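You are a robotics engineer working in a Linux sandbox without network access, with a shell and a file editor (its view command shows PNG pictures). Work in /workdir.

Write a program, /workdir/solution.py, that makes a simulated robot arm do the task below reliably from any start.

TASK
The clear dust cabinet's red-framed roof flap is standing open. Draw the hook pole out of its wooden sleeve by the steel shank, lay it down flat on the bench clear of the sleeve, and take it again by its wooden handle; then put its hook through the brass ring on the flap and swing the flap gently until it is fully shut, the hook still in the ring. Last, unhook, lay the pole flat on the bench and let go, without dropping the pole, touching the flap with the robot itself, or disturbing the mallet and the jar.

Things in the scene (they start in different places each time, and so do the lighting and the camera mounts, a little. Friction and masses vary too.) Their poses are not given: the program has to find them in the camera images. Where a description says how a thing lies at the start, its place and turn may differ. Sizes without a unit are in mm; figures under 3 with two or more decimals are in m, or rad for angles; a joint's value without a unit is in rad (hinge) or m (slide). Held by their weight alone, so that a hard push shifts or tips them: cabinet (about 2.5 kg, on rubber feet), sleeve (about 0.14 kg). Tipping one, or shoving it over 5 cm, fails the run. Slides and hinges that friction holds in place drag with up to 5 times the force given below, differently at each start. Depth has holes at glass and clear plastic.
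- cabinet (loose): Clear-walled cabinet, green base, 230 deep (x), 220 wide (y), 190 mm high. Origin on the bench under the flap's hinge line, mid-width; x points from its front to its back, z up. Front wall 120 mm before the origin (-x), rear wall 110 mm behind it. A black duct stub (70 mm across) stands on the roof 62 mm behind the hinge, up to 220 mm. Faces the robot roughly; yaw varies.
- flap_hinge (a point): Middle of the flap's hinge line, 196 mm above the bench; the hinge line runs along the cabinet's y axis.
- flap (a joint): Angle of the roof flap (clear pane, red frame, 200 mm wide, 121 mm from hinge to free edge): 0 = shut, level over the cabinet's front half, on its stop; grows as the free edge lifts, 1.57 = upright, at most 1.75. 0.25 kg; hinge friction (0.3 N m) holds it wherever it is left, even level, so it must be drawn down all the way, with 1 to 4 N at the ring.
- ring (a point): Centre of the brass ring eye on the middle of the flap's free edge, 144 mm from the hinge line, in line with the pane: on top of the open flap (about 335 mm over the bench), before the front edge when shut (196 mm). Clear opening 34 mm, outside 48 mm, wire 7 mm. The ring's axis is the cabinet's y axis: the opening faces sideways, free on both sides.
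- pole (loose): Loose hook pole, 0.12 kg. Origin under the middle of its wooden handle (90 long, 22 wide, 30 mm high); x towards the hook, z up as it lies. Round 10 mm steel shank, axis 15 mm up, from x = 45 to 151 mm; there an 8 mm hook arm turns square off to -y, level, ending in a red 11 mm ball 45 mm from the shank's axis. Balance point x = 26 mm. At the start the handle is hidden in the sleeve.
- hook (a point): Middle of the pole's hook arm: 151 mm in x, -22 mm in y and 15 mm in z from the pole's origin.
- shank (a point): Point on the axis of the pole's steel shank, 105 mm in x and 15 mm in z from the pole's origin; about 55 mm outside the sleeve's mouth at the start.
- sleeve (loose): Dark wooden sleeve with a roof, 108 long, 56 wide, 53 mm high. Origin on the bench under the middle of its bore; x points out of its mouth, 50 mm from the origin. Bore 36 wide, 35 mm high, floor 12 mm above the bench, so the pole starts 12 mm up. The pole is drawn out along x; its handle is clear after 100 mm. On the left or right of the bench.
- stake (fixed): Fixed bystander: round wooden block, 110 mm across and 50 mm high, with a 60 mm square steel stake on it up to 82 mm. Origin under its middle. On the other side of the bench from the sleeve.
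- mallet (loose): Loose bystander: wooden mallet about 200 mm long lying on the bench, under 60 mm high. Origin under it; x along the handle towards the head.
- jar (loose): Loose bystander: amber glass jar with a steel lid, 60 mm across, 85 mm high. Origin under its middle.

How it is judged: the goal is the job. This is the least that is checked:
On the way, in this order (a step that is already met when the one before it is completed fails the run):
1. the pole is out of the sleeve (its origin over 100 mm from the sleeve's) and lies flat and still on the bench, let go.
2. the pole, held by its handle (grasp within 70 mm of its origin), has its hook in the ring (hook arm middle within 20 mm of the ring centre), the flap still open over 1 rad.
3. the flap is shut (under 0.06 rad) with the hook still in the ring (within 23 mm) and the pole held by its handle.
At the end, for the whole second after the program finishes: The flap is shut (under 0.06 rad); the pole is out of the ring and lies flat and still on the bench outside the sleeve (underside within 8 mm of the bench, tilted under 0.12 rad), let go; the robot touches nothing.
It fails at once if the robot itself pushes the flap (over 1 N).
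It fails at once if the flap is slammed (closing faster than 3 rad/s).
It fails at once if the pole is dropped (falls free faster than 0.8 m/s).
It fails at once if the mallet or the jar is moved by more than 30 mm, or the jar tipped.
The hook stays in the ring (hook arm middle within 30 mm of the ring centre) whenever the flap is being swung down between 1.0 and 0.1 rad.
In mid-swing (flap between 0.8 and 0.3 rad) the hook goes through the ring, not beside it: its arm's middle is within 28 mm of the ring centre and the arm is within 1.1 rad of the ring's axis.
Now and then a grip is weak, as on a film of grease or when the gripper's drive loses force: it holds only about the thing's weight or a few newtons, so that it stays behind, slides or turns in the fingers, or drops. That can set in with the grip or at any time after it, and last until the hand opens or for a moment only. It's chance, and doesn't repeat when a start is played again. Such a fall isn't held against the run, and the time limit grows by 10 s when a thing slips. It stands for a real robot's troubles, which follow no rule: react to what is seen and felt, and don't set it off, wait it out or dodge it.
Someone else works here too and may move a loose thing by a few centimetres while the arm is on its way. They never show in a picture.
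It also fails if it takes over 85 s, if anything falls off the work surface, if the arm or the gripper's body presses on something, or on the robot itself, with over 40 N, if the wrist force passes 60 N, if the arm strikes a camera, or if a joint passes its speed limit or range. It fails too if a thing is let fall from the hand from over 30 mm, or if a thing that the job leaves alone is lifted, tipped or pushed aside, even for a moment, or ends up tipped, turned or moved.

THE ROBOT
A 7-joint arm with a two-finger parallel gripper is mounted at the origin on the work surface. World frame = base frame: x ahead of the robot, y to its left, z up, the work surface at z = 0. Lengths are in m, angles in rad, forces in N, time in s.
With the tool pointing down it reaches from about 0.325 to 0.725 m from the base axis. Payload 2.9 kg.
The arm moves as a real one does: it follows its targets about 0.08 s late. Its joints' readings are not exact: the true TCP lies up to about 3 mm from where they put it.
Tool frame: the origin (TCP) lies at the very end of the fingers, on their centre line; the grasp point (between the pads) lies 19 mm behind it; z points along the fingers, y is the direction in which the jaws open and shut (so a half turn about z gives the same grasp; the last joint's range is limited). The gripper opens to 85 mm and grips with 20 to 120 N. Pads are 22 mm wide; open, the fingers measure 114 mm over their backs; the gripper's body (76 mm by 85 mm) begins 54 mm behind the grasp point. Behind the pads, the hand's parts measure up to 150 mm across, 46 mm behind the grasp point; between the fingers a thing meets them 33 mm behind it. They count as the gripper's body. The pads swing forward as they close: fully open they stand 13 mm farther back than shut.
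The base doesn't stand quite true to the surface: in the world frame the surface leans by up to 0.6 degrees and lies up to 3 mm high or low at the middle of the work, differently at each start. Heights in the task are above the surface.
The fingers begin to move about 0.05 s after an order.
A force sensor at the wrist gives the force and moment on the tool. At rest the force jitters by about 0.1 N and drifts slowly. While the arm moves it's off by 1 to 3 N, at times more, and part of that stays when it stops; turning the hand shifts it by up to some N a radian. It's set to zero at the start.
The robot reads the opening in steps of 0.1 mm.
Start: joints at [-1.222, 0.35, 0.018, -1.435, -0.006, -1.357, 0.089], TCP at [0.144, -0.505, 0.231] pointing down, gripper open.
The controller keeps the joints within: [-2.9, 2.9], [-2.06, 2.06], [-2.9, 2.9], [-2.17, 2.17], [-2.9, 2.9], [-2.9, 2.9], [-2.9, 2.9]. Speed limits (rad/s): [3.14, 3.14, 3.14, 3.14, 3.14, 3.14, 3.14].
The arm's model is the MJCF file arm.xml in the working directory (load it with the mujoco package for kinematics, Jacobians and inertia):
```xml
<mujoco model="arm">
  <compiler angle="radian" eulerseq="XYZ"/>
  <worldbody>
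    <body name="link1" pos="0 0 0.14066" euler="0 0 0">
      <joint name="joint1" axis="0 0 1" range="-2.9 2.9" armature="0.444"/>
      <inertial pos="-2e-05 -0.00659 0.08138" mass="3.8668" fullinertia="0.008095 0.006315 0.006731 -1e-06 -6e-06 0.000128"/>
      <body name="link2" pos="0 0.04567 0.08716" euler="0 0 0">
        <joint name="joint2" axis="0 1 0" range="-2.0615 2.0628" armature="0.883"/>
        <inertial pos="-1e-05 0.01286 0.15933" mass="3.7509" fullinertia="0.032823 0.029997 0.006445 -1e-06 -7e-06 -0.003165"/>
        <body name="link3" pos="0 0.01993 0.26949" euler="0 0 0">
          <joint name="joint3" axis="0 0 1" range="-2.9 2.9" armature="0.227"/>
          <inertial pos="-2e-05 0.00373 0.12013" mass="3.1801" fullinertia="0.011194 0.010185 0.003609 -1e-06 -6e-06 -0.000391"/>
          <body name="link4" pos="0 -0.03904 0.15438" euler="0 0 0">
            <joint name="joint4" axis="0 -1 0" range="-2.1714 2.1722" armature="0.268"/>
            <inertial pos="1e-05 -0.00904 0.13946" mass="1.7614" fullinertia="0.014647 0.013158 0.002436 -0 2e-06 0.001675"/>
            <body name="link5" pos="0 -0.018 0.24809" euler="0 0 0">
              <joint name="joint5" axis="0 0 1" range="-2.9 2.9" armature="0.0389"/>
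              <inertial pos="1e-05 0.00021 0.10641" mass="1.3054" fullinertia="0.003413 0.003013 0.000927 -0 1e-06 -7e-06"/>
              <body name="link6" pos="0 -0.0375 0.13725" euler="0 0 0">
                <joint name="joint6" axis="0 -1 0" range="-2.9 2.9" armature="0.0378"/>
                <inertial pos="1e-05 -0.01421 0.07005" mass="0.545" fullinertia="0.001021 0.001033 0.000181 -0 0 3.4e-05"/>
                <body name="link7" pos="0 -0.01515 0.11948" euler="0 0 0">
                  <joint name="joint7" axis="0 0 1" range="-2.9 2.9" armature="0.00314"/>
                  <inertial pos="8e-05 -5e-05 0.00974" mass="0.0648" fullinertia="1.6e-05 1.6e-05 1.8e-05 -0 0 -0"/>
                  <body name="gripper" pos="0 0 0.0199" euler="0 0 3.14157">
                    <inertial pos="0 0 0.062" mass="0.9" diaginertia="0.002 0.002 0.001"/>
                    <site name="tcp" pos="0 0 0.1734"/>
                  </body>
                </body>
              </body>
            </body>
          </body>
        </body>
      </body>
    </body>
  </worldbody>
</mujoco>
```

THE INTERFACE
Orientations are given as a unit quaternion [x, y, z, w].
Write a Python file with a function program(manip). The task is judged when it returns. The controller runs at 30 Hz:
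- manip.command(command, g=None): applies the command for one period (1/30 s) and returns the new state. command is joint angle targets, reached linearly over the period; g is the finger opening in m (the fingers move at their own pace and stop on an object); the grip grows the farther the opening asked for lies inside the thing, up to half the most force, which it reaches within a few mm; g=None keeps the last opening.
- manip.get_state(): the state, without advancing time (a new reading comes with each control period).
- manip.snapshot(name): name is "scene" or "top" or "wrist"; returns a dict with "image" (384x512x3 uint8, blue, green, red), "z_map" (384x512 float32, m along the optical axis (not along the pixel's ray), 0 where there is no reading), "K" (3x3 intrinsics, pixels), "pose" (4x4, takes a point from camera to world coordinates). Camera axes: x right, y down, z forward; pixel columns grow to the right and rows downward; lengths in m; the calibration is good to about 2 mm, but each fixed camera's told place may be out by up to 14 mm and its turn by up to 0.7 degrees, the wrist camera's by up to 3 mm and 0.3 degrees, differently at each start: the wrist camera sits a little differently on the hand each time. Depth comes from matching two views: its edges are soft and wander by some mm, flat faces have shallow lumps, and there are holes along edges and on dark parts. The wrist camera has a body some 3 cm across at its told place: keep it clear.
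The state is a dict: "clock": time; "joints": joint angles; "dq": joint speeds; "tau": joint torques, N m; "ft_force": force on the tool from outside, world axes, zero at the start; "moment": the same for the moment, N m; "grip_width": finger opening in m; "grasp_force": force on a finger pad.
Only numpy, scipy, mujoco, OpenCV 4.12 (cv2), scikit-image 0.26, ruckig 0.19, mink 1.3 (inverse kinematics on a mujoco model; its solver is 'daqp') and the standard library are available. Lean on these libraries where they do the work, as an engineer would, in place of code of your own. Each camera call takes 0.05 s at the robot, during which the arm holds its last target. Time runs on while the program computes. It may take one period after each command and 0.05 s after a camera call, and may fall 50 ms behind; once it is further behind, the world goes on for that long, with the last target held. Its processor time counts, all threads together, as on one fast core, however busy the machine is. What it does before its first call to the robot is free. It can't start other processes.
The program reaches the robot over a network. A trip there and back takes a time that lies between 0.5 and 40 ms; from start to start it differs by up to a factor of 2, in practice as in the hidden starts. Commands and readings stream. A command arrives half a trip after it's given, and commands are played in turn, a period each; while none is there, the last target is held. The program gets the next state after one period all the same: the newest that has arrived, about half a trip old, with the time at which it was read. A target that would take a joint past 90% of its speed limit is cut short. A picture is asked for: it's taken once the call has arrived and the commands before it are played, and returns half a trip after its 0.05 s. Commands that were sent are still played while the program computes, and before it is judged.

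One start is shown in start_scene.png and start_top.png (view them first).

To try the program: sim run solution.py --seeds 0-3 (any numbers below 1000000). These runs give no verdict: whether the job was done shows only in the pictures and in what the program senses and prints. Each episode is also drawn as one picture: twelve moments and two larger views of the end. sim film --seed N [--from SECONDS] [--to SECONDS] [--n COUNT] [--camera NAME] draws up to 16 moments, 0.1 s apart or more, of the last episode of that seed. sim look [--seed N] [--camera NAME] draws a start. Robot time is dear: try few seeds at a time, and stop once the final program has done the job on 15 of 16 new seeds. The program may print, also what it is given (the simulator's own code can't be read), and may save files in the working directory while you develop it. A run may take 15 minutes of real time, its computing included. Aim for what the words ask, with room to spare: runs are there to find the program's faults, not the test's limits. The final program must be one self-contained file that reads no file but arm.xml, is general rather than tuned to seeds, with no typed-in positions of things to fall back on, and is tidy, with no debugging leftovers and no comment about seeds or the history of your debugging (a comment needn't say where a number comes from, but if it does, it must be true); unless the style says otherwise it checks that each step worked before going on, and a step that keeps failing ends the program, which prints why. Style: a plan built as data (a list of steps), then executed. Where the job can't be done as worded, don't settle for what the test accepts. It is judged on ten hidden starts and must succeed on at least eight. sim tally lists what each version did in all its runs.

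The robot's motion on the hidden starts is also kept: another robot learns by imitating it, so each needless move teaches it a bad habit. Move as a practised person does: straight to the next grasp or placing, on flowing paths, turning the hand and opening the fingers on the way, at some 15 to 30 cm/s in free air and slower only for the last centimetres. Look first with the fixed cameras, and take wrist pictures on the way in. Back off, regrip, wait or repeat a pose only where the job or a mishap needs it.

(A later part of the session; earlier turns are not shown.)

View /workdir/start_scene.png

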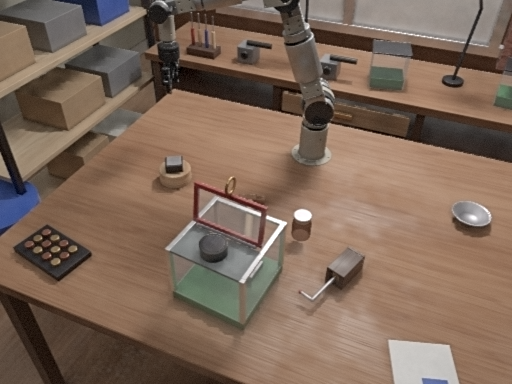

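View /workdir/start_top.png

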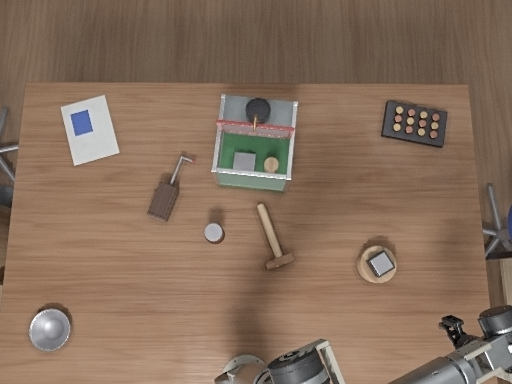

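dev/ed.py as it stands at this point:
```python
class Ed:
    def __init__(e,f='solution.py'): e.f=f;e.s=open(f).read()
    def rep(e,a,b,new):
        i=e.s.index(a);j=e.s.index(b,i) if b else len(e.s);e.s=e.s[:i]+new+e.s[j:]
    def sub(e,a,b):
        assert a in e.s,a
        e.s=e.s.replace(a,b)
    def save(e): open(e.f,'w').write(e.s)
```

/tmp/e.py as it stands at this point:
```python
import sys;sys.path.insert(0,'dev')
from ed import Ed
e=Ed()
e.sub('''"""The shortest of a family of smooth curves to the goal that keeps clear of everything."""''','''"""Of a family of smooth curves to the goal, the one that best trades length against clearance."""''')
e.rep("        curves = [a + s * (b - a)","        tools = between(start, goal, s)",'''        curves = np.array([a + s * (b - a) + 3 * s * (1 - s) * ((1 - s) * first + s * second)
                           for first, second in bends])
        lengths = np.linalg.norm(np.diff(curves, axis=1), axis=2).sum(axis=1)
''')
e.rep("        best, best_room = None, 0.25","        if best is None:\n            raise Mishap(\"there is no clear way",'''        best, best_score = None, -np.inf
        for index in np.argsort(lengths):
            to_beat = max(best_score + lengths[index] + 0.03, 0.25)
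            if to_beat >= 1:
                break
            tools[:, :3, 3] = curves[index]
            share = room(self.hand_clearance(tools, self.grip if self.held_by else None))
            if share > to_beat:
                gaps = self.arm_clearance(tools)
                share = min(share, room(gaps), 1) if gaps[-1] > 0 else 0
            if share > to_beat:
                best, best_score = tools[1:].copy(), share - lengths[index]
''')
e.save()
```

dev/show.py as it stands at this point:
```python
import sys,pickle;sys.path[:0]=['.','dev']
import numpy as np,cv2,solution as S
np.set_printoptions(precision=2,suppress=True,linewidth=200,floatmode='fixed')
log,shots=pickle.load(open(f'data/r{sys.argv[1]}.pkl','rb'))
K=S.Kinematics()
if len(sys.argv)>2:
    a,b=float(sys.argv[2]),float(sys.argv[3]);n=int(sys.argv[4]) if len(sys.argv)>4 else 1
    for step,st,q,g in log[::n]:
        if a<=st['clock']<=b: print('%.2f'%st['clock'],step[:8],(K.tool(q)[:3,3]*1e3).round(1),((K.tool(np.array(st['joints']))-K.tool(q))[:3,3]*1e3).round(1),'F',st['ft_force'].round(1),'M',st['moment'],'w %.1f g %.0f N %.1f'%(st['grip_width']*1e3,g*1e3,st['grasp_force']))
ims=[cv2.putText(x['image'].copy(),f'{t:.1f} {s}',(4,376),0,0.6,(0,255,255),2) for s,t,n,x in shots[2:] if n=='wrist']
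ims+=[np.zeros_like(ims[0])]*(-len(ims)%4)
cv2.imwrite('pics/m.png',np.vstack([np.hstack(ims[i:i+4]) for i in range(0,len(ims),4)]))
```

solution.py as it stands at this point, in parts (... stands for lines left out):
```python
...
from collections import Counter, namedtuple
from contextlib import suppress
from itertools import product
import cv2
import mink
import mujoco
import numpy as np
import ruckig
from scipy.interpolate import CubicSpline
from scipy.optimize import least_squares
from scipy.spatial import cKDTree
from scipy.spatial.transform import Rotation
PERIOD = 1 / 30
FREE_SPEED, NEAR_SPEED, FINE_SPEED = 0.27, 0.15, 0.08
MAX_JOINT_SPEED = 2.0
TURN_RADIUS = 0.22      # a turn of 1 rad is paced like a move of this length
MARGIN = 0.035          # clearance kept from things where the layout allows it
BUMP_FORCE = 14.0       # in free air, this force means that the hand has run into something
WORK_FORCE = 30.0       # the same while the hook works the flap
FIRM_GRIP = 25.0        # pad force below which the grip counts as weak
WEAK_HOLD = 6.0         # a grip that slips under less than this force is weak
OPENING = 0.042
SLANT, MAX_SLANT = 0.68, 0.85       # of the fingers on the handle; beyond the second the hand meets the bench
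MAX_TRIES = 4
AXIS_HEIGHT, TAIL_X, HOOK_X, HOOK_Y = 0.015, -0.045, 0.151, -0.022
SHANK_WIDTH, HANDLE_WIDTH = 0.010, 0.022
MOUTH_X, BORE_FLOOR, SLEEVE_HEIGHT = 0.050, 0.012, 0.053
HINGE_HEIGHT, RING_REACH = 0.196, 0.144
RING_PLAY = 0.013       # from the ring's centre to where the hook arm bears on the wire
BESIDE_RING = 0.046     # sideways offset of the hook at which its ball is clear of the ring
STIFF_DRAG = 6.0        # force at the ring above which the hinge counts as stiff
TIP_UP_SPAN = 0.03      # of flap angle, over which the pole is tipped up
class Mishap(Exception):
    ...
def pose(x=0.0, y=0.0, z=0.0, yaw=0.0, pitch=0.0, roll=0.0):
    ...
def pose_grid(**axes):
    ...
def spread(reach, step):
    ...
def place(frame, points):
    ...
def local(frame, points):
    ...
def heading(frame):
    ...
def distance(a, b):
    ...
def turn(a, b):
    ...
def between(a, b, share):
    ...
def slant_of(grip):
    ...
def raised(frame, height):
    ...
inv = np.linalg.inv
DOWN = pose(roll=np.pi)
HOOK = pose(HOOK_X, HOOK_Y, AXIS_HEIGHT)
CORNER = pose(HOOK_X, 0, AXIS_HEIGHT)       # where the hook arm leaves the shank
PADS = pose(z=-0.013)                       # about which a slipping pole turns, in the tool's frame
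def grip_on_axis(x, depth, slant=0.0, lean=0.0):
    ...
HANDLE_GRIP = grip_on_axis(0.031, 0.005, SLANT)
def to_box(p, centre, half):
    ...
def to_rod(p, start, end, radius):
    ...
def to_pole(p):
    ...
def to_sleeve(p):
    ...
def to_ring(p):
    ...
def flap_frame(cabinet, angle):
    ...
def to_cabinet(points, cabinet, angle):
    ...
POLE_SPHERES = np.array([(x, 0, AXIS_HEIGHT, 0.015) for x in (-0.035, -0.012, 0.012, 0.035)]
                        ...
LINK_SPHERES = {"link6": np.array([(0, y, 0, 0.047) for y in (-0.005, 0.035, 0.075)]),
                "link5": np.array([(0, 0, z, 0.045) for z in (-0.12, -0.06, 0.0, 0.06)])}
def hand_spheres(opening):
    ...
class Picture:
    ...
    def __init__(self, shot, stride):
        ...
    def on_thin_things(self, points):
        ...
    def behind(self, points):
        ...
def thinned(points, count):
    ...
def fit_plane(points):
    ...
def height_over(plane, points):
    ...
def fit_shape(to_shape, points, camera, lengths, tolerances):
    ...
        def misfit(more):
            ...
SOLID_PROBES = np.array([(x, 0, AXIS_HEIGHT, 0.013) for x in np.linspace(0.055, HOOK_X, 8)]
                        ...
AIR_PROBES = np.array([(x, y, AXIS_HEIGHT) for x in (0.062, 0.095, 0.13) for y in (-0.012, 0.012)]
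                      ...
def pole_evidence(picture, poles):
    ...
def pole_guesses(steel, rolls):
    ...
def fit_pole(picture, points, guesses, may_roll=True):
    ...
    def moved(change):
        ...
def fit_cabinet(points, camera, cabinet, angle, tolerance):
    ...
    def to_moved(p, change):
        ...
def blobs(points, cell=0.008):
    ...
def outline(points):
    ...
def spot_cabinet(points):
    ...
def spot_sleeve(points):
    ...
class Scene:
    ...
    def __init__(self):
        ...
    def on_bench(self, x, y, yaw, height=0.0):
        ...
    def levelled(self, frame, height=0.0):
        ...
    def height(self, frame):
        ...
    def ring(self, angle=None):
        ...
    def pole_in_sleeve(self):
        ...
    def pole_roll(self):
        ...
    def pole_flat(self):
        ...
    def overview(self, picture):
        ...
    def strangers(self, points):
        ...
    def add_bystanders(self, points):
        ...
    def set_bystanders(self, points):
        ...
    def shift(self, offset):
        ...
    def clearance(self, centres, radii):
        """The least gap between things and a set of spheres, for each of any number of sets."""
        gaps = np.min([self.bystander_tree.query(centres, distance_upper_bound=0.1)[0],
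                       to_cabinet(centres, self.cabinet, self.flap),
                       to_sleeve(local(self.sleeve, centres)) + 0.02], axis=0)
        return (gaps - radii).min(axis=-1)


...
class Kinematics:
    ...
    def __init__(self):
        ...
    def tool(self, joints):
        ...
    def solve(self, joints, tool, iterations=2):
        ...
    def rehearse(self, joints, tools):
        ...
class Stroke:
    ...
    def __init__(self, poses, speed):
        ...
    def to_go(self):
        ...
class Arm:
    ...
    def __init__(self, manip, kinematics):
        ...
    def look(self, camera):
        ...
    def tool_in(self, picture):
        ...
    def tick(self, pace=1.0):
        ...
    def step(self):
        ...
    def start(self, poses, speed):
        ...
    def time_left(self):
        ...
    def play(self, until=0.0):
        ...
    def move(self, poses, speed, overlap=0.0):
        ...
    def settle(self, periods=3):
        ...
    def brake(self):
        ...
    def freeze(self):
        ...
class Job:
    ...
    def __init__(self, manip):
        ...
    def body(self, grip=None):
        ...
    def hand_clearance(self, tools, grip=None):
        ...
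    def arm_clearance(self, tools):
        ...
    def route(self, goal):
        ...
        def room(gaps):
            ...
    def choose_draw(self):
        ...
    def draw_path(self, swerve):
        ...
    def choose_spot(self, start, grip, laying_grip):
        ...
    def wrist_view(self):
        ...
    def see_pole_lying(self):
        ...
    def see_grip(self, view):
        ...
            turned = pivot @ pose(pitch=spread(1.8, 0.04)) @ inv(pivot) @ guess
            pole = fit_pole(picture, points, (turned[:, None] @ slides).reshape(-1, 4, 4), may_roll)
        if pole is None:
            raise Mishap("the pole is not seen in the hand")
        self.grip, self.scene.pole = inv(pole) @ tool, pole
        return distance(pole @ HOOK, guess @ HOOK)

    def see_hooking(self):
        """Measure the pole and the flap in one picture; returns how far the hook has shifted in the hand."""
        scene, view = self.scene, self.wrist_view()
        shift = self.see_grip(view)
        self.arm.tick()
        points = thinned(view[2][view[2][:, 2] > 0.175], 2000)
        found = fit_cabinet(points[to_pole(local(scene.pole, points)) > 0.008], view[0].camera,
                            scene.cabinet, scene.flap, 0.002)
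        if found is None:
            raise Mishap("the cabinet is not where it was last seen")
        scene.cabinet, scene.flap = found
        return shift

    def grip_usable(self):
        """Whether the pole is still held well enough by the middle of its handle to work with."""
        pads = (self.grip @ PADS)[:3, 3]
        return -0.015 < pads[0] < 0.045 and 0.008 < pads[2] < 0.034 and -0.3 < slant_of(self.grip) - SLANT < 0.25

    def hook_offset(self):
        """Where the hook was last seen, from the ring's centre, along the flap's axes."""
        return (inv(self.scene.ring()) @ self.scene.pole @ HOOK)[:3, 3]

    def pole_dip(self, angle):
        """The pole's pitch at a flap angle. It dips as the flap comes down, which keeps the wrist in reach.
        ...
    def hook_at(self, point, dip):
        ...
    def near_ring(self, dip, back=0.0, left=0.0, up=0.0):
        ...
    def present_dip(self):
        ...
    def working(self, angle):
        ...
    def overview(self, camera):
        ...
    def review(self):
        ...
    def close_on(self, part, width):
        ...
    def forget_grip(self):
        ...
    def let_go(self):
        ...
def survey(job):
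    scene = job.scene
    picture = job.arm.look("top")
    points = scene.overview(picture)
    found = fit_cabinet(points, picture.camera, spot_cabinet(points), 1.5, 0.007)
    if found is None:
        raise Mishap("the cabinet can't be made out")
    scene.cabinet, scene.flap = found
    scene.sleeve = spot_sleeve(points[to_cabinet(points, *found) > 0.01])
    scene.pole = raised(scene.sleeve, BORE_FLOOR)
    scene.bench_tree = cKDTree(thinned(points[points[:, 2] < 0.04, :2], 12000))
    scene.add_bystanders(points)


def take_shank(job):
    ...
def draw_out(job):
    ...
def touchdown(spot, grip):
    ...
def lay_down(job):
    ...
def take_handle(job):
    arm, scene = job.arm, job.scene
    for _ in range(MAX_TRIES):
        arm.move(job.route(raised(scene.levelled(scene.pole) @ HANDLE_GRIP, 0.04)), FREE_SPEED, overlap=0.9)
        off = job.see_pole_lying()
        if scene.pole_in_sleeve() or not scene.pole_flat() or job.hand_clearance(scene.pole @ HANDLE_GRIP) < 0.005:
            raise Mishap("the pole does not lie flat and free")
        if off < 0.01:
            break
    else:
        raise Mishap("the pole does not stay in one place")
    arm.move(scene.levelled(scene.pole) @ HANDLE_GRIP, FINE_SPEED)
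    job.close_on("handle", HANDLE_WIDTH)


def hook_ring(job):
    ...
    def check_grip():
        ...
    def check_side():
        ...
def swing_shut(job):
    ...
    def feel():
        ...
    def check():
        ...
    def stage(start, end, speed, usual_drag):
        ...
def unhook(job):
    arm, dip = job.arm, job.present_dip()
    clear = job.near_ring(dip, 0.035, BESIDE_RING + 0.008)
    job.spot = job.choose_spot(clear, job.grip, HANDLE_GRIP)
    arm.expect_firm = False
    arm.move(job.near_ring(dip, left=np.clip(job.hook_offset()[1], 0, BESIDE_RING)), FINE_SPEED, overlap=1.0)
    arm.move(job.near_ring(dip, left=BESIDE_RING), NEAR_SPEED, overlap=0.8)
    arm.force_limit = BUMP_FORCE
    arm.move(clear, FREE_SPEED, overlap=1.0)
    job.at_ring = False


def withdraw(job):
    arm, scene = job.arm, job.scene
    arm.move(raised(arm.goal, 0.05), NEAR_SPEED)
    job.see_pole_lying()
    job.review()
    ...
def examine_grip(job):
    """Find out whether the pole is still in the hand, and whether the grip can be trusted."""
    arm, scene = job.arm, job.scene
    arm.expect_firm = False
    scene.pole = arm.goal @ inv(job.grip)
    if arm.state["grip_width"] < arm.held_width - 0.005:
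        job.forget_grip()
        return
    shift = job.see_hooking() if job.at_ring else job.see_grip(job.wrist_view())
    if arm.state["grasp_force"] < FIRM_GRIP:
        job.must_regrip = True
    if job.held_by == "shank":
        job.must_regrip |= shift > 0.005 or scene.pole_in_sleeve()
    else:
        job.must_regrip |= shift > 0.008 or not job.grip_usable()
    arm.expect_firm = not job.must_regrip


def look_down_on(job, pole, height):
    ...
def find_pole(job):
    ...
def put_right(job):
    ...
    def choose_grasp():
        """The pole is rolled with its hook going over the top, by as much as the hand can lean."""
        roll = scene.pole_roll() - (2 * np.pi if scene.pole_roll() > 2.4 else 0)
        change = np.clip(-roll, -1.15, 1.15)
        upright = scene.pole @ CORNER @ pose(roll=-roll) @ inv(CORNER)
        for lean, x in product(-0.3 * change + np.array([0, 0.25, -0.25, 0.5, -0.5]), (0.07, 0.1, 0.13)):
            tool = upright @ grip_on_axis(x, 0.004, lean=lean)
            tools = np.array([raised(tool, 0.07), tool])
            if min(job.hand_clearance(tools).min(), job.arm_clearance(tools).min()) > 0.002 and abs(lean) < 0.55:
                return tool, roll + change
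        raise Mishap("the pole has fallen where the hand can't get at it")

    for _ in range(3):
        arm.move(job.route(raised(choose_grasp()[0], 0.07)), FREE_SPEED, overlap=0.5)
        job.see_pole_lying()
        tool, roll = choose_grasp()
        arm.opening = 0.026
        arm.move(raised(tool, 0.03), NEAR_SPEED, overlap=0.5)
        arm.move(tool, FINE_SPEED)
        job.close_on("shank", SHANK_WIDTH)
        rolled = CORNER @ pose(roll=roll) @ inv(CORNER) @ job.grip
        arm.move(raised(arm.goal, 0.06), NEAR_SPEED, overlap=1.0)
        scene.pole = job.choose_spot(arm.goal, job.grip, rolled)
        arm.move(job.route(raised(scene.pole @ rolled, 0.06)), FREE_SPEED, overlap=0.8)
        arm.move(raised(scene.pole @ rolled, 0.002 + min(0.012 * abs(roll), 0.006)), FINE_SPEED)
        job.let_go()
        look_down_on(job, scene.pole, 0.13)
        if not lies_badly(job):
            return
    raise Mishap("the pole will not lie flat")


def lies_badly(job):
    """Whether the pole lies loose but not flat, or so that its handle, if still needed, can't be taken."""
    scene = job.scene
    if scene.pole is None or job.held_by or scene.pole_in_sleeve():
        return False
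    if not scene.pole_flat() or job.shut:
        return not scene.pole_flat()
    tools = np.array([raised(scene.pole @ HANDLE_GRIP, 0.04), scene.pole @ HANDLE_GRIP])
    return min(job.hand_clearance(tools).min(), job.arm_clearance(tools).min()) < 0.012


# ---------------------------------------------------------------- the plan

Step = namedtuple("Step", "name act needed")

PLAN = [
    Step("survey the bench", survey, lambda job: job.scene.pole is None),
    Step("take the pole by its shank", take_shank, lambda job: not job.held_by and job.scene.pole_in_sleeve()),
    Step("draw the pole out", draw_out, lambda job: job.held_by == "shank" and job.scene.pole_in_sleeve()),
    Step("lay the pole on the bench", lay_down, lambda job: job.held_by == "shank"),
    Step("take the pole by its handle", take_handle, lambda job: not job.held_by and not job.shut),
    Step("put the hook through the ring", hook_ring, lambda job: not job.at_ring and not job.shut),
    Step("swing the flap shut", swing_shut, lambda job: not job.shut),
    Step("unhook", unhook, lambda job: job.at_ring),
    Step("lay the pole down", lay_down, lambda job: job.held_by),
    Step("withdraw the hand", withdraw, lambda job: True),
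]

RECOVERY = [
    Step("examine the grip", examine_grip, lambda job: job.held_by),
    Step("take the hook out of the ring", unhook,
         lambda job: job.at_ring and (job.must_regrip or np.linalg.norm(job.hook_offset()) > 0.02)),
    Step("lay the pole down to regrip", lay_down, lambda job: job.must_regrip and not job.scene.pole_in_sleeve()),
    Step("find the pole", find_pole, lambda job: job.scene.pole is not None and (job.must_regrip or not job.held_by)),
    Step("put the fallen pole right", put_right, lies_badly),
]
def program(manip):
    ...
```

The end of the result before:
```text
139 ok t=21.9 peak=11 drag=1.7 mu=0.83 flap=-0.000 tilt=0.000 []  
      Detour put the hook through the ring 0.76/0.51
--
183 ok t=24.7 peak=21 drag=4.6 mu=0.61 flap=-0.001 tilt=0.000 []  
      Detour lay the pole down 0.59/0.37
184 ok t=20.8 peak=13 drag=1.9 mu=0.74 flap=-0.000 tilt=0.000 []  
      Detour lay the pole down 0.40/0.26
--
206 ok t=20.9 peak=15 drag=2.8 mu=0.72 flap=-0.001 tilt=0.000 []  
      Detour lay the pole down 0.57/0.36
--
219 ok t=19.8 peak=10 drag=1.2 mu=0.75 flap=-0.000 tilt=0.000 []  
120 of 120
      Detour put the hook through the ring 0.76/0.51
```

```bash
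cd /workdir && cp solution.py /tmp/sol_before.py && cat > /tmp/e.py <<'E'
import sys;sys.path.insert(0,'dev')
from ed import Ed
e=Ed()
e.sub('''    arm.move(clear, FREE_SPEED, overlap=1.0)
    job.at_ring = False
''','''    arm.move(clear, FREE_SPEED, overlap=1.0)
    job.see_hooking()
    if np.linalg.norm(job.hook_offset()) < 0.025:
        raise Mishap("the hook is still in the ring")
    job.at_ring = False
    if job.shut and job.scene.flap > 0.05:
        job.shut = False
        raise Mishap("the hook has lifted the flap")
''')
e.sub('''        """The least gap between things and a set of spheres, for each of any number of sets."""''',
'''        """The least gap between things and a set of spheres, for each of any number of sets.

        The gap to the sleeve counts as 20 mm more than it is, since the hand has to work right beside it.
        """''')
e.save()
E
python /tmp/e.py; python dev/mock.py plain 100 | grep -A4 unhook;  python dev/mock.py plain 100-147 > /tmp/p.txt; grep -B1 -E "Could|FAIL| of " /tmp/p.txt; python dev/mock.py slip2 0-79 q | grep -E "^[0-9]"; python dev/mock.py grease 0-39 q | grep -E "^[0-9]"
```

```text
17.55 unhook
  18.61 grip at [34.  -0.4 10.3] rpy deg [ -0.1 -36.9  -0. ] shift 0.4
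  18.65 cab [711.1  20.3   1.2] yaw -0.199 flap -0.003 hook [-9.4 49.3  8.6] F [-0.6 -0.1 -2.1]
18.65 lay the pole down
  20.61 grip at [33.8 -0.8 10.1] rpy deg [ -0.  -36.9   0.1] shift 0.3
147 ok t=21.3 peak=16 drag=2.1 mu=0.65 flap=-0.001 tilt=0.000 []  
48 of 48
1 FAIL force t=22.4 peak=64 drag=2.2 mu=0.75 flap=1.469 tilt=0.000 ['pad-sleeve'] [2, 'drive', 0.9, 2.8, 99.0] 
6 FAIL end stage 2 flat False pole [0.6 0.1 0.2] t=23.9 peak=9 drag=4.5 mu=0.62 flap=1.318 tilt=0.000 [] [2, 'drive', 1.3, 5.2, 99.0] 
7 FAIL end stage 1 flat False pole [0.5 0.1 0.1] t=22.3 peak=4 drag=3.0 mu=0.66 flap=1.510 tilt=0.000 [] [2, 'drive', 1.2, 2.2, 99.0] 
13 FAIL end stage 2 flat False pole [0.4 0.  0.2] t=20.9 peak=10 drag=4.3 mu=0.71 flap=0.454 tilt=0.000 [] [2, 'grease', 2.3, 6.7, 99.0] 
19 FAIL end stage 2 flat False pole [0.5 0.1 0.1] t=20.4 peak=10 drag=3.9 mu=0.69 flap=0.359 tilt=0.000 [] [2, 'grease', 1.1, 7.2, 99.0] 
28 FAIL end stage 1 flat False pole [0.6 0.  0.2] t=15.9 peak=1 drag=4.9 mu=0.72 flap=1.430 tilt=0.000 [] [2, 'grease', 1.0, 2.8, 99.0] 
41 FAIL end stage 2 flat False pole [0.6 0.1 0. ] t=18.0 peak=9 drag=3.4 mu=0.87 flap=0.965 tilt=0.000 [] [2, 'drive', 1.0, 6.2, 0.4] 
62 FAIL end stage 3 flat False pole [0.4 0.1 0. ] t=19.8 peak=13 drag=1.5 mu=0.71 flap=-0.000 tilt=0.000 [] [2, 'drive', 0.9, 7.9, 0.4] 
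64 FAIL end stage 3 flat False pole [ 0.5 -0.   0. ] t=16.0 peak=5 drag=1.2 mu=0.77 flap=-0.000 tilt=0.000 [] [2, 'drive', 1.0, 7.1, 99.0] 
70 FAIL end stage 2 flat False pole [0.6 0.1 0.2] t=16.3 peak=3 drag=1.9 mu=0.65 flap=1.408 tilt=0.000 [] [2, 'grease', 1.4, 0.0, 99.0] 
73 FAIL end stage 2 flat False pole [0.5 0.  0.1] t=17.9 peak=3 drag=1.5 mu=0.71 flap=0.833 tilt=0.000 [] [2, 'grease', 1.2, 4.9, 0.4] 
69 of 80
22 FAIL end stage 2 flat False pole [0.3 0.1 0.3] t=18.3 peak=3 drag=1.1 mu=0.80 flap=0.363 tilt=0.000 [] [2, 'grease', 2.7, 6.3, 99.0] 
36 FAIL end stage 2 flat False pole [0.4 0.1 0.3] t=17.6 peak=4 drag=2.0 mu=0.89 flap=0.433 tilt=0.000 [] [2, 'grease', 2.3, 5.6, 99.0] 
38 of 40
```

```bash
cd /workdir && python dev/mock.py grease 22 | tail -32; python dev/mock.py grease 36 | tail -26
```

```text
  14.64 cab [667.9  51.2   0.6] yaw 0.065 flap 0.992 hook [  5.2   0.2 -11.7] F [ 1.5 -0.  -0.2]
  15.17 grip at [33.9  1.9 11.6] rpy deg [ -0.2 -38.8   0.1] shift 0.3
  15.20 cab [668.   51.5   0.6] yaw 0.069 flap 0.632 hook [  0.3   0.1 -12.7] F [1.1 1.6 0.8]
  15.73 grip at [31.8  2.3 11. ] rpy deg [ -0.7 -29.3  -0.7] shift 20.1
  15.76 cab [668.2  51.2   0.8] yaw 0.066 flap 0.360 hook [  7.    0.9 -10.8] F [-0.9  0.1  0.4]
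Could not swing the flap shut: the pole is slipping in the fingers.
15.89 examine the grip
  15.89 grip at [28.5  2.3 11.4] rpy deg [ -1.  -14.5  -1.2] shift 30.9
  15.99 cab [668.2  50.7   0.9] yaw 0.062 flap 0.363 hook [17.9  2.2 -4.7] F [-2.5  0.5  0.2]
15.99 take the hook out of the ring
  17.11 grip at [31.2  2.2 15.1] rpy deg [ -0.7 -10.4  -0.2] shift 6.3
Could not take the hook out of the ring: the cabinet is not where it was last seen.
17.28 examine the grip
  17.28 grip at [30.4  1.6 15.6] rpy deg [ -0.7 -10.5   0. ] shift 1.2
Could not examine the grip: the cabinet is not where it was last seen.
17.37 examine the grip
  17.37 grip at [30.5  1.8 16. ] rpy deg [ -0.7 -10.5  -0.1] shift 0.3
Could not examine the grip: the cabinet is not where it was last seen.
17.47 examine the grip
  17.47 grip at [30.3  2.  16.2] rpy deg [ -0.7 -10.6  -0.1] shift 0.4
Could not examine the grip: the cabinet is not where it was last seen.
17.56 examine the grip
  17.56 grip at [29.7  2.  16.7] rpy deg [ -0.7 -10.5  -0.1] shift 0.8
Giving up after 4 tries to examine the grip: the cabinet is not where it was last seen.
KEY 22668

22 FAIL end stage 2 flat False pole [0.3 0.1 0.3] t=18.3 peak=3 drag=1.1 mu=0.80 flap=0.363 tilt=0.000 [] [2, 'grease', 2.7, 6.3, 99.0] 
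      Could not swing the flap shut: the pole is slipping in the fingers.
      Could not take the hook out of the ring: the cabinet is not where it was last seen.
      Could not examine the grip: the cabinet is not where it was last seen.
      Could not examine the grip: the cabinet is not where it was last seen.
      Could not examine the grip: the cabinet is not where it was last seen.
15.30 examine the grip
  15.30 grip at [29.1 -1.8 12.6] rpy deg [ -0.7 -13.6  -1.1] shift 35.6
  15.39 cab [716.3   0.5   0.6] yaw -0.182 flap 0.434 hook [11.9  1.6 -2.6] F [-0.4 -0.8  0.5]
15.39 take the hook out of the ring
  16.45 grip at [26.2 -2.4 15.6] rpy deg [ -0.4 -11.4   0.2] shift 3.6
Could not take the hook out of the ring: the cabinet is not where it was last seen.
16.62 examine the grip
  16.62 grip at [25.5 -2.1 16.4] rpy deg [ -0.4 -11.4   0.2] shift 1.1
Could not examine the grip: the cabinet is not where it was last seen.
16.71 examine the grip
  16.71 grip at [25.4 -2.3 16.7] rpy deg [ -0.4 -11.4   0.4] shift 0.3
Could not examine the grip: the cabinet is not where it was last seen.
16.81 examine the grip
  16.81 grip at [25.4 -1.9 16.9] rpy deg [ -0.4 -11.5   0. ] shift 0.7
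Could not examine the grip: the cabinet is not where it was last seen.
16.90 examine the grip
  16.90 grip at [24.6 -2.3 17.4] rpy deg [ -0.4 -11.3   0.2] shift 0.7
Giving up after 4 tries to examine the grip: the cabinet is not where it was last seen.
KEY 37303

36 FAIL end stage 2 flat False pole [0.4 0.1 0.3] t=17.6 peak=4 drag=2.0 mu=0.89 flap=0.433 tilt=0.000 [] [2, 'grease', 2.3, 5.6, 99.0] 
      Could not swing the flap shut: the pole is slipping in the fingers.
      Could not take the hook out of the ring: the cabinet is not where it was last seen.
      Could not examine the grip: the cabinet is not where it was last seen.
      Could not examine the grip: the cabinet is not where it was last seen.
      Could not examine the grip: the cabinet is not where it was last seen.
```

```bash
cd /workdir && cat > /tmp/e.py <<'E'
import sys;sys.path.insert(0,'dev')
from ed import Ed
e=Ed()
e.sub("def see_hooking(self):","def see_hooking(self, flap_in_view=True):")
e.sub('''        if found is None:
            raise Mishap("the cabinet is not where it was last seen")
        scene.cabinet, scene.flap = found
        return shift''','''        if found is not None:
            scene.cabinet, scene.flap = found
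        elif flap_in_view:
            raise Mishap("the cabinet is not where it was last seen")
        return shift''')
e.sub("flap_in_view","must_see_flap")
e.sub('''    job.see_hooking()
    if np.linalg.norm(job.hook_offset()) < 0.025:''','''    job.see_hooking(must_see_flap=False)
    if np.linalg.norm(job.hook_offset()) < 0.025:''')
e.sub("job.see_hooking() if job.at_ring else","job.see_hooking(must_see_flap=False) if job.at_ring else")
e.save()
E
python /tmp/e.py; for m in "grease 0-39" "slip1 0-23" "drag5 0-15" "shove 0-47" "slip2 0-79"; do python dev/mock.py $m q | grep -E "^[0-9]"; done
```

```text
40 of 40
24 of 24
16 of 16
26 FAIL force t=8.5 peak=87 drag=1.8 mu=0.87 flap=1.398 tilt=0.000 ['body-cab', 'shoved']  ('pole', 1, array([-0., -0., -0.]), 1)
29 FAIL force t=7.8 peak=67 drag=3.6 mu=0.58 flap=1.390 tilt=0.000 ['shoved']  ('pole', 1, array([-0.,  0.,  0.]), 1)
35 FAIL end stage 1 flat False pole [ 0.4 -0.2  0.2] t=15.9 peak=40 drag=1.0 mu=0.81 flap=1.317 tilt=0.000 ['fast', 'shoved']  ('pole', 1, array([-0., -0.,  0.]), 1)
45 of 48
1 FAIL force t=22.4 peak=64 drag=2.2 mu=0.75 flap=1.469 tilt=0.000 ['pad-sleeve'] [2, 'drive', 0.9, 2.8, 99.0] 
6 FAIL end stage 2 flat False pole [0.6 0.1 0.2] t=23.9 peak=9 drag=4.5 mu=0.62 flap=1.318 tilt=0.000 [] [2, 'drive', 1.3, 5.2, 99.0] 
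7 FAIL end stage 1 flat False pole [0.5 0.1 0.1] t=22.3 peak=4 drag=3.0 mu=0.66 flap=1.510 tilt=0.000 [] [2, 'drive', 1.2, 2.2, 99.0] 
19 FAIL end stage 2 flat False pole [0.5 0.1 0.1] t=20.4 peak=10 drag=3.9 mu=0.69 flap=0.359 tilt=0.000 [] [2, 'grease', 1.1, 7.2, 99.0] 
28 FAIL end stage 1 flat False pole [0.6 0.  0.2] t=15.9 peak=1 drag=4.9 mu=0.72 flap=1.430 tilt=0.000 [] [2, 'grease', 1.0, 2.8, 99.0] 
41 FAIL end stage 2 flat False pole [0.6 0.1 0. ] t=18.0 peak=9 drag=3.4 mu=0.87 flap=0.965 tilt=0.000 [] [2, 'drive', 1.0, 6.2, 0.4] 
62 FAIL end stage 3 flat False pole [0.4 0.1 0. ] t=19.8 peak=13 drag=1.5 mu=0.71 flap=-0.000 tilt=0.000 [] [2, 'drive', 0.9, 7.9, 0.4] 
70 FAIL end stage 2 flat False pole [0.6 0.1 0.2] t=16.3 peak=3 drag=1.9 mu=0.65 flap=1.408 tilt=0.000 [] [2, 'grease', 1.4, 0.0, 99.0] 
73 FAIL end stage 2 flat False pole [0.5 0.  0.1] t=17.9 peak=3 drag=1.5 mu=0.71 flap=0.833 tilt=0.000 [] [2, 'grease', 1.2, 4.9, 0.4] 
71 of 80
```

```bash
cd /workdir && grep -n "shove" dev/mock.py | cut -c1-420; for i in 26 29 35; do python dev/mock.py shove $i | tail -22; done
```

```text
25:    def __init__(s,seed,slip=None,shove=None,drag=None):
63:        s.slip=slip;s.shove=shove;s.ngrip=0;s.tgrip=None;s.weak=False;s.stage=0;s.peak=0;s.notes=set();s.slipped=False;s.tilt=0;s.tw=0;s.still=0;s.frames=[]
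94:        if s.shove:
95:            n,dist,v,st=s.shove
100:                s.shove=None;s.notes.add('shoved');mujoco.mj_forward(m,d)
129:    seed,mode,save=a;r=np.random.default_rng(seed+777);slip=shove=None
133:    if mode=='shove':
135:        shove=(n,r.uniform(.17,.35) if n!='pole' else 1,np.array([l*np.cos(an),l*np.sin(an),r.uniform(-.15,.15)]),st)
136:    M=Mock(seed,slip,shove,float(mode[4:]) if mode.startswith('drag') else None);ns={};exec(compile(open('solution.py').read()+open('dev/tail.py').read(),'sol','exec'),ns);ns['_SAVE']=save;o=io.StringIO();res='ok'
145:    return f'{seed} {res} t={M.d.time:.1f} peak={M.peak:.0f} drag={M.drag:.1f} mu={M.mu:.2f} flap={M.d.joint("flap").qpos[0]:.3f} tilt={M.tilt:.3f} {sorted(M.notes)} {list(slip.values()) if slip else ""} {shove or ""}'+''.join('\n      '+l for l in mis[:5]),o.getvalue(),res=='ok'
0.00 survey the bench
0.00 take the pole by its shank
  0.00 lean -0.00 swerve 0.00
  2.58 pole [ 484.  -327.4    9.4] h 8.6 ypr [ 9.4 -1.2 -1.8] moved 21.1
  2.94 pole [ 484.2 -320.6   12.7] h 11.9 ypr [6.6 0.  0.3] moved 5.2
3.93 draw the pole out
  4.86 grip at [82.4 -0.5  7.2] rpy deg [-0.2  0.7 -0.1] shift 0.9
4.86 lay the pole on the bench
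6.23 take the pole by its handle
  7.12 pole [ 596.6 -284.2   -0.5] h -0.1 ypr [-36.6  -0.    0.4] moved 85.9
  7.68 pole [ 596.6 -283.7   -1. ] h -0.2 ypr [-37.    0.    0.1] moved 0.9
KEY 94299

26 FAIL force t=8.5 peak=87 drag=1.8 mu=0.87 flap=1.398 tilt=0.000 ['body-cab', 'shoved']  ('pole', 1, array([-0., -0., -0.]), 1)
0.00 survey the bench
0.00 take the pole by its shank
  0.00 lean -0.00 swerve 0.00
  4.05 pole [441.6 361.8  13.9] h 12.3 ypr [-21.7   0.3   0. ] moved 16.0
  4.41 pole [442.1 362.6  13.1] h 11.5 ypr [-22.   -0.1   0.2] moved 0.9
5.40 draw the pole out
  6.33 grip at [82.2 -0.7  6.6] rpy deg [ 0.  -0.  -0.4] shift 1.2
6.33 lay the pole on the bench
KEY 92032

29 FAIL force t=7.8 peak=67 drag=3.6 mu=0.58 flap=1.390 tilt=0.000 ['shoved']  ('pole', 1, array([-0.,  0.,  0.]), 1)
  2.81 pole [ 359.6 -197.8   10.4] h 11.7 ypr [-2.8  0.1 -0.1] moved 2.2
3.80 draw the pole out
  4.99 grip at [82.2 -0.5  7.5] rpy deg [7.6 0.3 0.4] shift 1.1
4.99 lay the pole on the bench
6.33 take the pole by its handle
Could not take the pole by its handle: the hand met an unexpected force.
6.89 find the pole
Could not find the pole: the pole is not where it was last seen.
8.87 find the pole
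Could not find the pole: the pole is not where it was last seen.
10.98 find the pole
Could not find the pole: the pole is not where it was last seen.
13.09 find the pole
Giving up after 4 tries to find the pole: the pole is not where it was last seen.
KEY 42449

35 FAIL end stage 1 flat False pole [ 0.4 -0.2  0.2] t=15.9 peak=40 drag=1.0 mu=0.81 flap=1.317 tilt=0.000 ['fast', 'shoved']  ('pole', 1, array([-0., -0.,  0.]), 1)
      Could not take the pole by its handle: the hand met an unexpected force.
      Could not find the pole: the pole is not where it was last seen.
      Could not find the pole: the pole is not where it was last seen.
      Could not find the pole: the pole is not where it was last seen.
      Giving up after 4 tries to find the pole: the pole is not where it was last seen.
```

```bash
cd /workdir && sed -n 94,101p dev/mock.py; python dev/show.py 94299 6.0 8.5 2
```

```text
        if s.shove:
            n,dist,v,st=s.shove
            if s.stage>=st and not held*(n=='pole') and np.linalg.norm(s.tcp()[:3,3]-d.body(n).xpos-[0,0,.3*(n=='cab')])<dist:
                for b in ([n,'pole'] if n=='sleeve' else [n]):
                    a=m.jnt_qposadr[m.body(b).jntadr[0]];d.qpos[a:a+2]+=v[:2];d.qpos[a+3:a+7]=(Ro.from_euler('z',v[2])*Ro.from_quat(d.qpos[a+3:a+7],scalar_first=True)).as_quat(scalar_first=True)
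                    if b in s.home: s.home[b][:2]+=v[:2]
                s.shove=None;s.notes.add('shoved');mujoco.mj_forward(m,d)
        flat=pole[2,2]>np.cos(.12) and abs(pole[2,3])<.008 and np.linalg.norm(pole[:3,3]-d.body('sleeve').xpos)>.1;s.flat=flat
6.06 lay the  [ 698.60 -306.40   11.30] [-0.00  0.10 -2.00] F [ 1.20  0.30 -0.30] M [0.00 0.00 0.00] w 23.7 g 24 N 0.0
6.13 lay the  [ 698.60 -306.40   16.60] [-0.20  0.10 -5.50] F [ 1.40  0.10 -0.30] M [0.00 0.00 0.00] w 23.5 g 24 N 0.0
6.19 lay the  [ 698.60 -306.40   24.10] [-0.30  0.20 -8.50] F [ 0.10  0.10 -0.40] M [0.00 0.00 0.00] w 23.6 g 24 N 0.0
6.26 take the [ 698.60 -306.40   32.20] [-0.20  0.20 -9.40] F [ 0.70  1.40 -1.00] M [0.00 0.00 0.00] w 29.2 g 42 N 0.0
6.33 take the [ 698.30 -306.30   39.00] [ 0.20 -0.10 -8.40] F [-0.10  0.60  0.70] M [0.00 0.00 0.00] w 38.4 g 42 N 0.0
6.39 take the [ 697.30 -306.00   43.30] [ 1.10 -0.40 -6.10] F [-1.20  0.10  0.50] M [0.00 0.00 0.00] w 41.9 g 42 N 0.0
6.46 take the [ 695.20 -305.30   46.00] [ 2.30 -0.80 -4.80] F [-1.40  0.10  0.80] M [0.00 0.00 0.00] w 42.1 g 42 N 0.0
6.53 take the [ 692.10 -304.40   50.30] [ 3.60 -1.00 -6.00] F [-1.40 -0.30  0.60] M [0.00 0.00 0.00] w 41.9 g 42 N 0.0
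6.59 take the [ 688.20 -303.20   57.50] [ 4.70 -1.10 -8.80] F [-0.50  0.10  0.30] M [0.00 0.00 0.00] w 42.0 g 42 N 0.0
6.66 take the [ 684.00 -301.90   67.00] [  5.40  -1.30 -11.00] F [-0.50 -0.60  0.50] M [0.00 0.00 0.00] w 42.0 g 42 N 0.0
6.73 take the [ 679.70 -300.60   77.00] [  5.80  -1.50 -11.30] F [-0.40 -0.90 -0.50] M [0.00 0.00 0.00] w 42.0 g 42 N 0.0
6.79 take the [ 675.20 -299.30   86.10] [  6.10  -1.80 -10.20] F [-2.10 -1.10 -0.70] M [0.00 0.00 0.00] w 42.0 g 42 N 0.0
6.86 take the [ 670.30 -297.80   92.50] [ 6.60 -2.00 -7.40] F [-1.20 -0.80  0.60] M [0.00 0.00 0.00] w 42.0 g 42 N 0.0
6.93 take the [ 665.10 -296.20   93.10] [ 7.30 -2.10 -1.50] F [-1.60  0.10  0.10] M [0.00 0.00 0.00] w 42.0 g 42 N 0.0
6.99 take the [ 660.70 -294.90   86.70] [ 7.10 -1.90  6.50] F [-1.20 -0.40  0.00] M [0.00 0.00 0.00] w 42.0 g 42 N 0.0
7.12 take the [ 657.20 -293.80   75.70] [ 1.90 -1.00  7.10] F [-1.80 -0.10  0.70] M [0.00 0.00 0.00] w 42.0 g 42 N 0.0
7.19 take the [ 654.80 -293.10   65.50] [ 3.40 -0.90 11.30] F [-1.50 -0.00 -0.50] M [0.00 0.00 0.00] w 42.0 g 42 N 0.0
7.25 take the [ 652.70 -293.00   57.90] [ 2.80 -0.40  9.60] F [-1.90 -0.10 -0.60] M [0.00 0.00 0.00] w 42.0 g 42 N 0.0
7.32 take the [ 650.10 -293.60   53.50] [ 2.10 -0.40  5.50] F [-0.10 -0.70 -0.50] M [0.00 0.00 0.00] w 42.0 g 42 N 0.0
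7.39 take the [ 646.60 -294.90   51.80] [ 2.30 -0.30  2.00] F [-0.10  0.70 -0.80] M [0.00 0.00 0.00] w 42.0 g 42 N 0.0
7.45 take the [ 642.30 -296.80   51.40] [3.20 0.20 0.10] F [-0.50 -0.90 -0.60] M [0.00 0.00 0.00] w 42.0 g 42 N 0.0
7.52 take the [ 637.40 -298.90   51.20] [ 4.30  1.00 -0.50] F [-0.10 -1.10 -0.60] M [0.00 0.00 0.00] w 42.0 g 42 N 0.0
7.59 take the [ 632.00 -301.20   51.00] [ 5.40  2.10 -0.60] F [-0.80  0.30 -1.50] M [0.00 0.00 0.00] w 42.0 g 42 N 0.0
7.71 take the [ 627.40 -303.20   50.70] [ 4.30  3.00 -0.60] F [-0.30  0.20 -0.80] M [0.00 0.00 0.00] w 42.0 g 42 N 0.0
7.78 take the [ 625.20 -304.20   49.60] [3.00 1.40 0.60] F [ 0.20  0.40 -1.50] M [0.00 0.00 0.00] w 42.0 g 42 N 0.0
7.85 take the [ 624.20 -304.60   46.20] [2.10 1.50 2.80] F [ 0.40  1.50 -1.60] M [0.00 0.00 0.00] w 42.0 g 42 N 0.0
7.91 take the [ 623.90 -304.60   41.20] [1.30 1.30 5.10] F [ 0.20  0.70 -0.60] M [0.00 0.00 0.00] w 42.0 g 42 N 0.0
7.98 take the [ 623.90 -304.60   35.80] [0.60 0.70 6.00] F [-0.10  1.00 -1.40] M [0.00 0.00 0.00] w 42.0 g 42 N 0.0
8.05 take the [ 623.90 -304.50   30.50] [0.20 0.10 6.10] F [ 0.30  0.80 -1.00] M [0.00 0.00 0.00] w 42.0 g 42 N 0.0
8.11 take the [ 623.90 -304.40   25.20] [ 0.00 -0.10  6.10] F [-0.20  0.20 -1.00] M [0.00 0.00 0.00] w 42.0 g 42 N 0.0
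8.18 take the [ 623.90 -304.40   19.90] [ 0.00 -0.10  6.10] F [-0.20 -0.30 -0.80] M [0.00 0.00 0.00] w 42.0 g 42 N 0.0
8.25 take the [ 623.90 -304.30   14.80] [ 0.00 -0.10  5.90] F [-0.90  0.40  0.10] M [0.00 0.00 0.00] w 42.0 g 42 N 0.0
8.31 take the [ 623.90 -304.30   11.30] [-0.10  0.00  4.30] F [-0.80  0.80 -0.50] M [0.00 0.00 0.00] w 42.0 g 42 N 0.0
```

```bash
cd /workdir && cat > /tmp/e.py <<'E'
import sys;sys.path.insert(0,'dev')
from ed import Ed
e=Ed()
i=e.s.index("def lies_badly(job):");j=e.s.index("# ---------------------------------------------------------------- the plan")
e.s=e.s[:i].rstrip()+"\n\n\n"+e.s[j:]
e.sub('''    def hook_offset(self):''','''    def pole_lies_badly(self):
        """Whether the pole lies loose but not flat, or so that its handle, if still needed, can't be taken."""
        scene = self.scene
        if scene.pole is None or self.held_by or scene.pole_in_sleeve():
            return False
        if not scene.pole_flat() or self.shut:
            return not scene.pole_flat()
        tools = np.array([raised(scene.pole @ HANDLE_GRIP, 0.04), scene.pole @ HANDLE_GRIP])
        return min(self.hand_clearance(tools).min(), self.arm_clearance(tools).min()) < 0.01

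    def hook_offset(self):''')
e.sub("if not lies_badly(job):","if not job.pole_lies_badly():")
e.sub("put_right, lies_badly)","put_right, Job.pole_lies_badly)")
e.sub("if scene.pole_in_sleeve() or not scene.pole_flat() or job.hand_clearance(scene.pole @ HANDLE_GRIP) < 0.005:","if scene.pole_in_sleeve() or job.pole_lies_badly():")
e.save()
E
python /tmp/e.py; python dev/mock.py shove 26 | tail -12; sed -i "s/if s.stage>=st and not held\*(n=='pole') and/if s.stage>=st and not held*(n=='pole') and (n!='pole' or s.tcp()[2,3]>.038) and/" dev/mock.py; python dev/mock.py shove 0-95 > /tmp/p.txt;  grep -B1 -E "Could|FAIL| of " /tmp/p.txt | cut -c1-150
```

```text
22.77 unhook
  23.83 grip at [33.4 -0.5 11.4] rpy deg [  0.3 -38.2  -0.1] shift 0.6
  23.86 cab [663.7 -43.7   1. ] yaw -0.428 flap -0.003 hook [-10.   49.1   8.4] F [ 0.1 -0.4 -1.7]
23.86 lay the pole down
  25.55 grip at [32.7 -0.7 11.3] rpy deg [  0.4 -38.1  -0. ] shift 0.7
26.92 withdraw the hand
  27.59 pole [526.1 301.1  -0.7] h 0.1 ypr [31.4  0.1  0.6] moved 1.2
The flap is shut and the pole lies on the bench.
KEY 94299

26 ok t=28.3 peak=12 drag=1.8 mu=0.87 flap=-0.000 tilt=0.000 ['shoved']  ('pole', 1, array([-0., -0., -0.]), 1)
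      Could not take the pole by its handle: the pole does not lie flat and free.
0 ok t=23.5 peak=16 drag=3.9 mu=0.84 flap=-0.001 tilt=0.000 ['shoved']  ('sleeve', 0.2780126945808204, array([-0. , -0. ,  0.1]), 0)
      Could not put the hook through the ring: the ring is farther to the left than expected.
--
      Detour take the pole by its handle 0.18/0.05
      Could not put the hook through the ring: the ring is farther to the left than expected.
--
4 ok t=25.2 peak=25 drag=4.9 mu=0.86 flap=-0.001 tilt=0.000 ['shoved']  ('cab', 0.19931423483636906, array([-0. ,  0. , -0.1]), 1)
      Could not put the hook through the ring: the ring is farther to the left than expected.
--
7 ok t=24.8 peak=14 drag=3.0 mu=0.66 flap=-0.001 tilt=0.000 ['shoved']  ('cab', 0.31465553270672175, array([-0. ,  0. , -0.1]), 1)
      Could not put the hook through the ring: the ring is farther to the left than expected.
--
16 ok t=20.7 peak=14 drag=2.7 mu=0.83 flap=-0.001 tilt=0.000 ['shoved']  ('cab', 0.1946429583642023, array([-0., -0., -0.]), 1)
17 FAIL end stage 1 flat True pole [ 0.5  0.2 -0. ] t=15.4 peak=2 drag=4.3 mu=0.70 flap=1.314 tilt=0.000 ['shoved']  ('pole', 1, array([-0. ,  0. ,  0
      Could not take the pole by its handle: the pole does not lie flat and free.
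      Could not take the pole by its handle: the pole does not lie flat and free.
      Could not take the pole by its handle: the pole does not lie flat and free.
--
30 ok t=24.5 peak=21 drag=4.7 mu=0.69 flap=-0.001 tilt=0.000 ['shoved']  ('sleeve', 0.24736015667647432, array([-0. , -0. ,  0.1]), 0)
      Could not put the hook through the ring: the ring is farther to the left than expected.
31 ok t=22.8 peak=14 drag=2.7 mu=0.64 flap=-0.001 tilt=0.000 ['shoved']  ('cab', 0.29085752693408273, array([-0. ,  0. , -0.1]), 1)
      Could not put the hook through the ring: the ring is farther to the left than expected.
--
34 ok t=23.8 peak=20 drag=4.4 mu=0.74 flap=-0.001 tilt=0.000 ['shoved']  ('cab', 0.2018290751279369, array([ 0. , -0. ,  0.1]), 1)
35 FAIL end stage 1 flat True pole [ 0.5 -0.3 -0. ] t=14.1 peak=4 drag=1.0 mu=0.81 flap=1.317 tilt=0.000 ['shoved']  ('pole', 1, array([-0., -0.,  0.]
      Could not take the pole by its handle: the pole does not lie flat and free.
      Could not take the pole by its handle: the pole does not lie flat and free.
      Could not take the pole by its handle: the pole does not lie flat and free.
--
37 ok t=23.8 peak=16 drag=3.8 mu=0.83 flap=-0.001 tilt=0.000 ['shoved']  ('cab', 0.2745828342250811, array([-0. , -0. , -0.1]), 1)
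38 FAIL end stage 1 flat True pole [ 0.5  0.2 -0. ] t=15.2 peak=2 drag=3.8 mu=0.79 flap=1.431 tilt=0.000 ['shoved']  ('pole', 1, array([-0. , -0. ,  0
      Could not take the pole by its handle: the pole does not lie flat and free.
      Could not take the pole by its handle: the pole does not lie flat and free.
      Could not take the pole by its handle: the pole does not lie flat and free.
--
49 ok t=23.9 peak=15 drag=1.7 mu=0.65 flap=-0.000 tilt=0.000 ['shoved']  ('cab', 0.18205445442657586, array([-0.,  0.,  0.]), 1)
      Could not put the hook through the ring: the ring is farther to the left than expected.
--
52 ok t=24.0 peak=23 drag=4.9 mu=0.80 flap=-0.001 tilt=0.010 ['shoved']  ('cab', 0.2646057781547727, array([-0. , -0. , -0.1]), 1)
53 FAIL end stage 1 flat True pole [ 0.5 -0.3 -0. ] t=13.8 peak=2 drag=3.2 mu=0.68 flap=1.512 tilt=0.000 ['shoved']  ('pole', 1, array([-0. ,  0. ,  0
      Could not take the pole by its handle: the pole does not lie flat and free.
      Could not take the pole by its handle: the pole does not lie flat and free.
      Could not take the pole by its handle: the pole does not lie flat and free.
--
56 ok t=38.2 peak=15 drag=4.4 mu=0.70 flap=-0.001 tilt=0.000 ['pad-world', 'shoved']  ('pole', 1, array([-0., -0., -0.]), 1)
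      Could not take the pole by its handle: the pole does not lie flat and free.
--
65 ok t=26.2 peak=10 drag=1.1 mu=0.70 flap=-0.000 tilt=0.000 ['shoved']  ('pole', 1, array([-0. , -0. ,  0.1]), 1)
      Could not take the pole by its handle: the pole does not lie flat and free.
--
70 ok t=23.7 peak=11 drag=1.9 mu=0.65 flap=-0.000 tilt=0.014 ['shoved']  ('cab', 0.18309977808450964, array([-0.,  0., -0.]), 1)
      Could not put the hook through the ring: the hook did not go into the ring.
--
72 ok t=23.4 peak=15 drag=3.0 mu=0.83 flap=-0.001 tilt=0.000 ['shoved']  ('sleeve', 0.21698228066721123, array([-0. , -0. , -0.1]), 0)
      Could not put the hook through the ring: the ring is farther to the left than expected.
73 ok t=22.6 peak=15 drag=1.5 mu=0.71 flap=-0.000 tilt=0.000 ['shoved']  ('cab', 0.23058012892646074, array([0., 0., 0.]), 1)
      Could not put the hook through the ring: the ring is farther to the left than expected.
--
82 ok t=22.9 peak=10 drag=1.4 mu=0.76 flap=-0.000 tilt=0.000 ['shoved']  ('cab', 0.25794905576726573, array([ 0.,  0., -0.]), 1)
      Could not put the hook through the ring: the cabinet is not where it was last seen.
      Could not put the hook through the ring: the ring is farther to the left than expected.
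--
95 ok t=21.8 peak=13 drag=2.5 mu=0.85 flap=-0.001 tilt=0.000 ['shoved']  ('pole', 1, array([ 0. , -0. ,  0.1]), 1)
92 of 96
```

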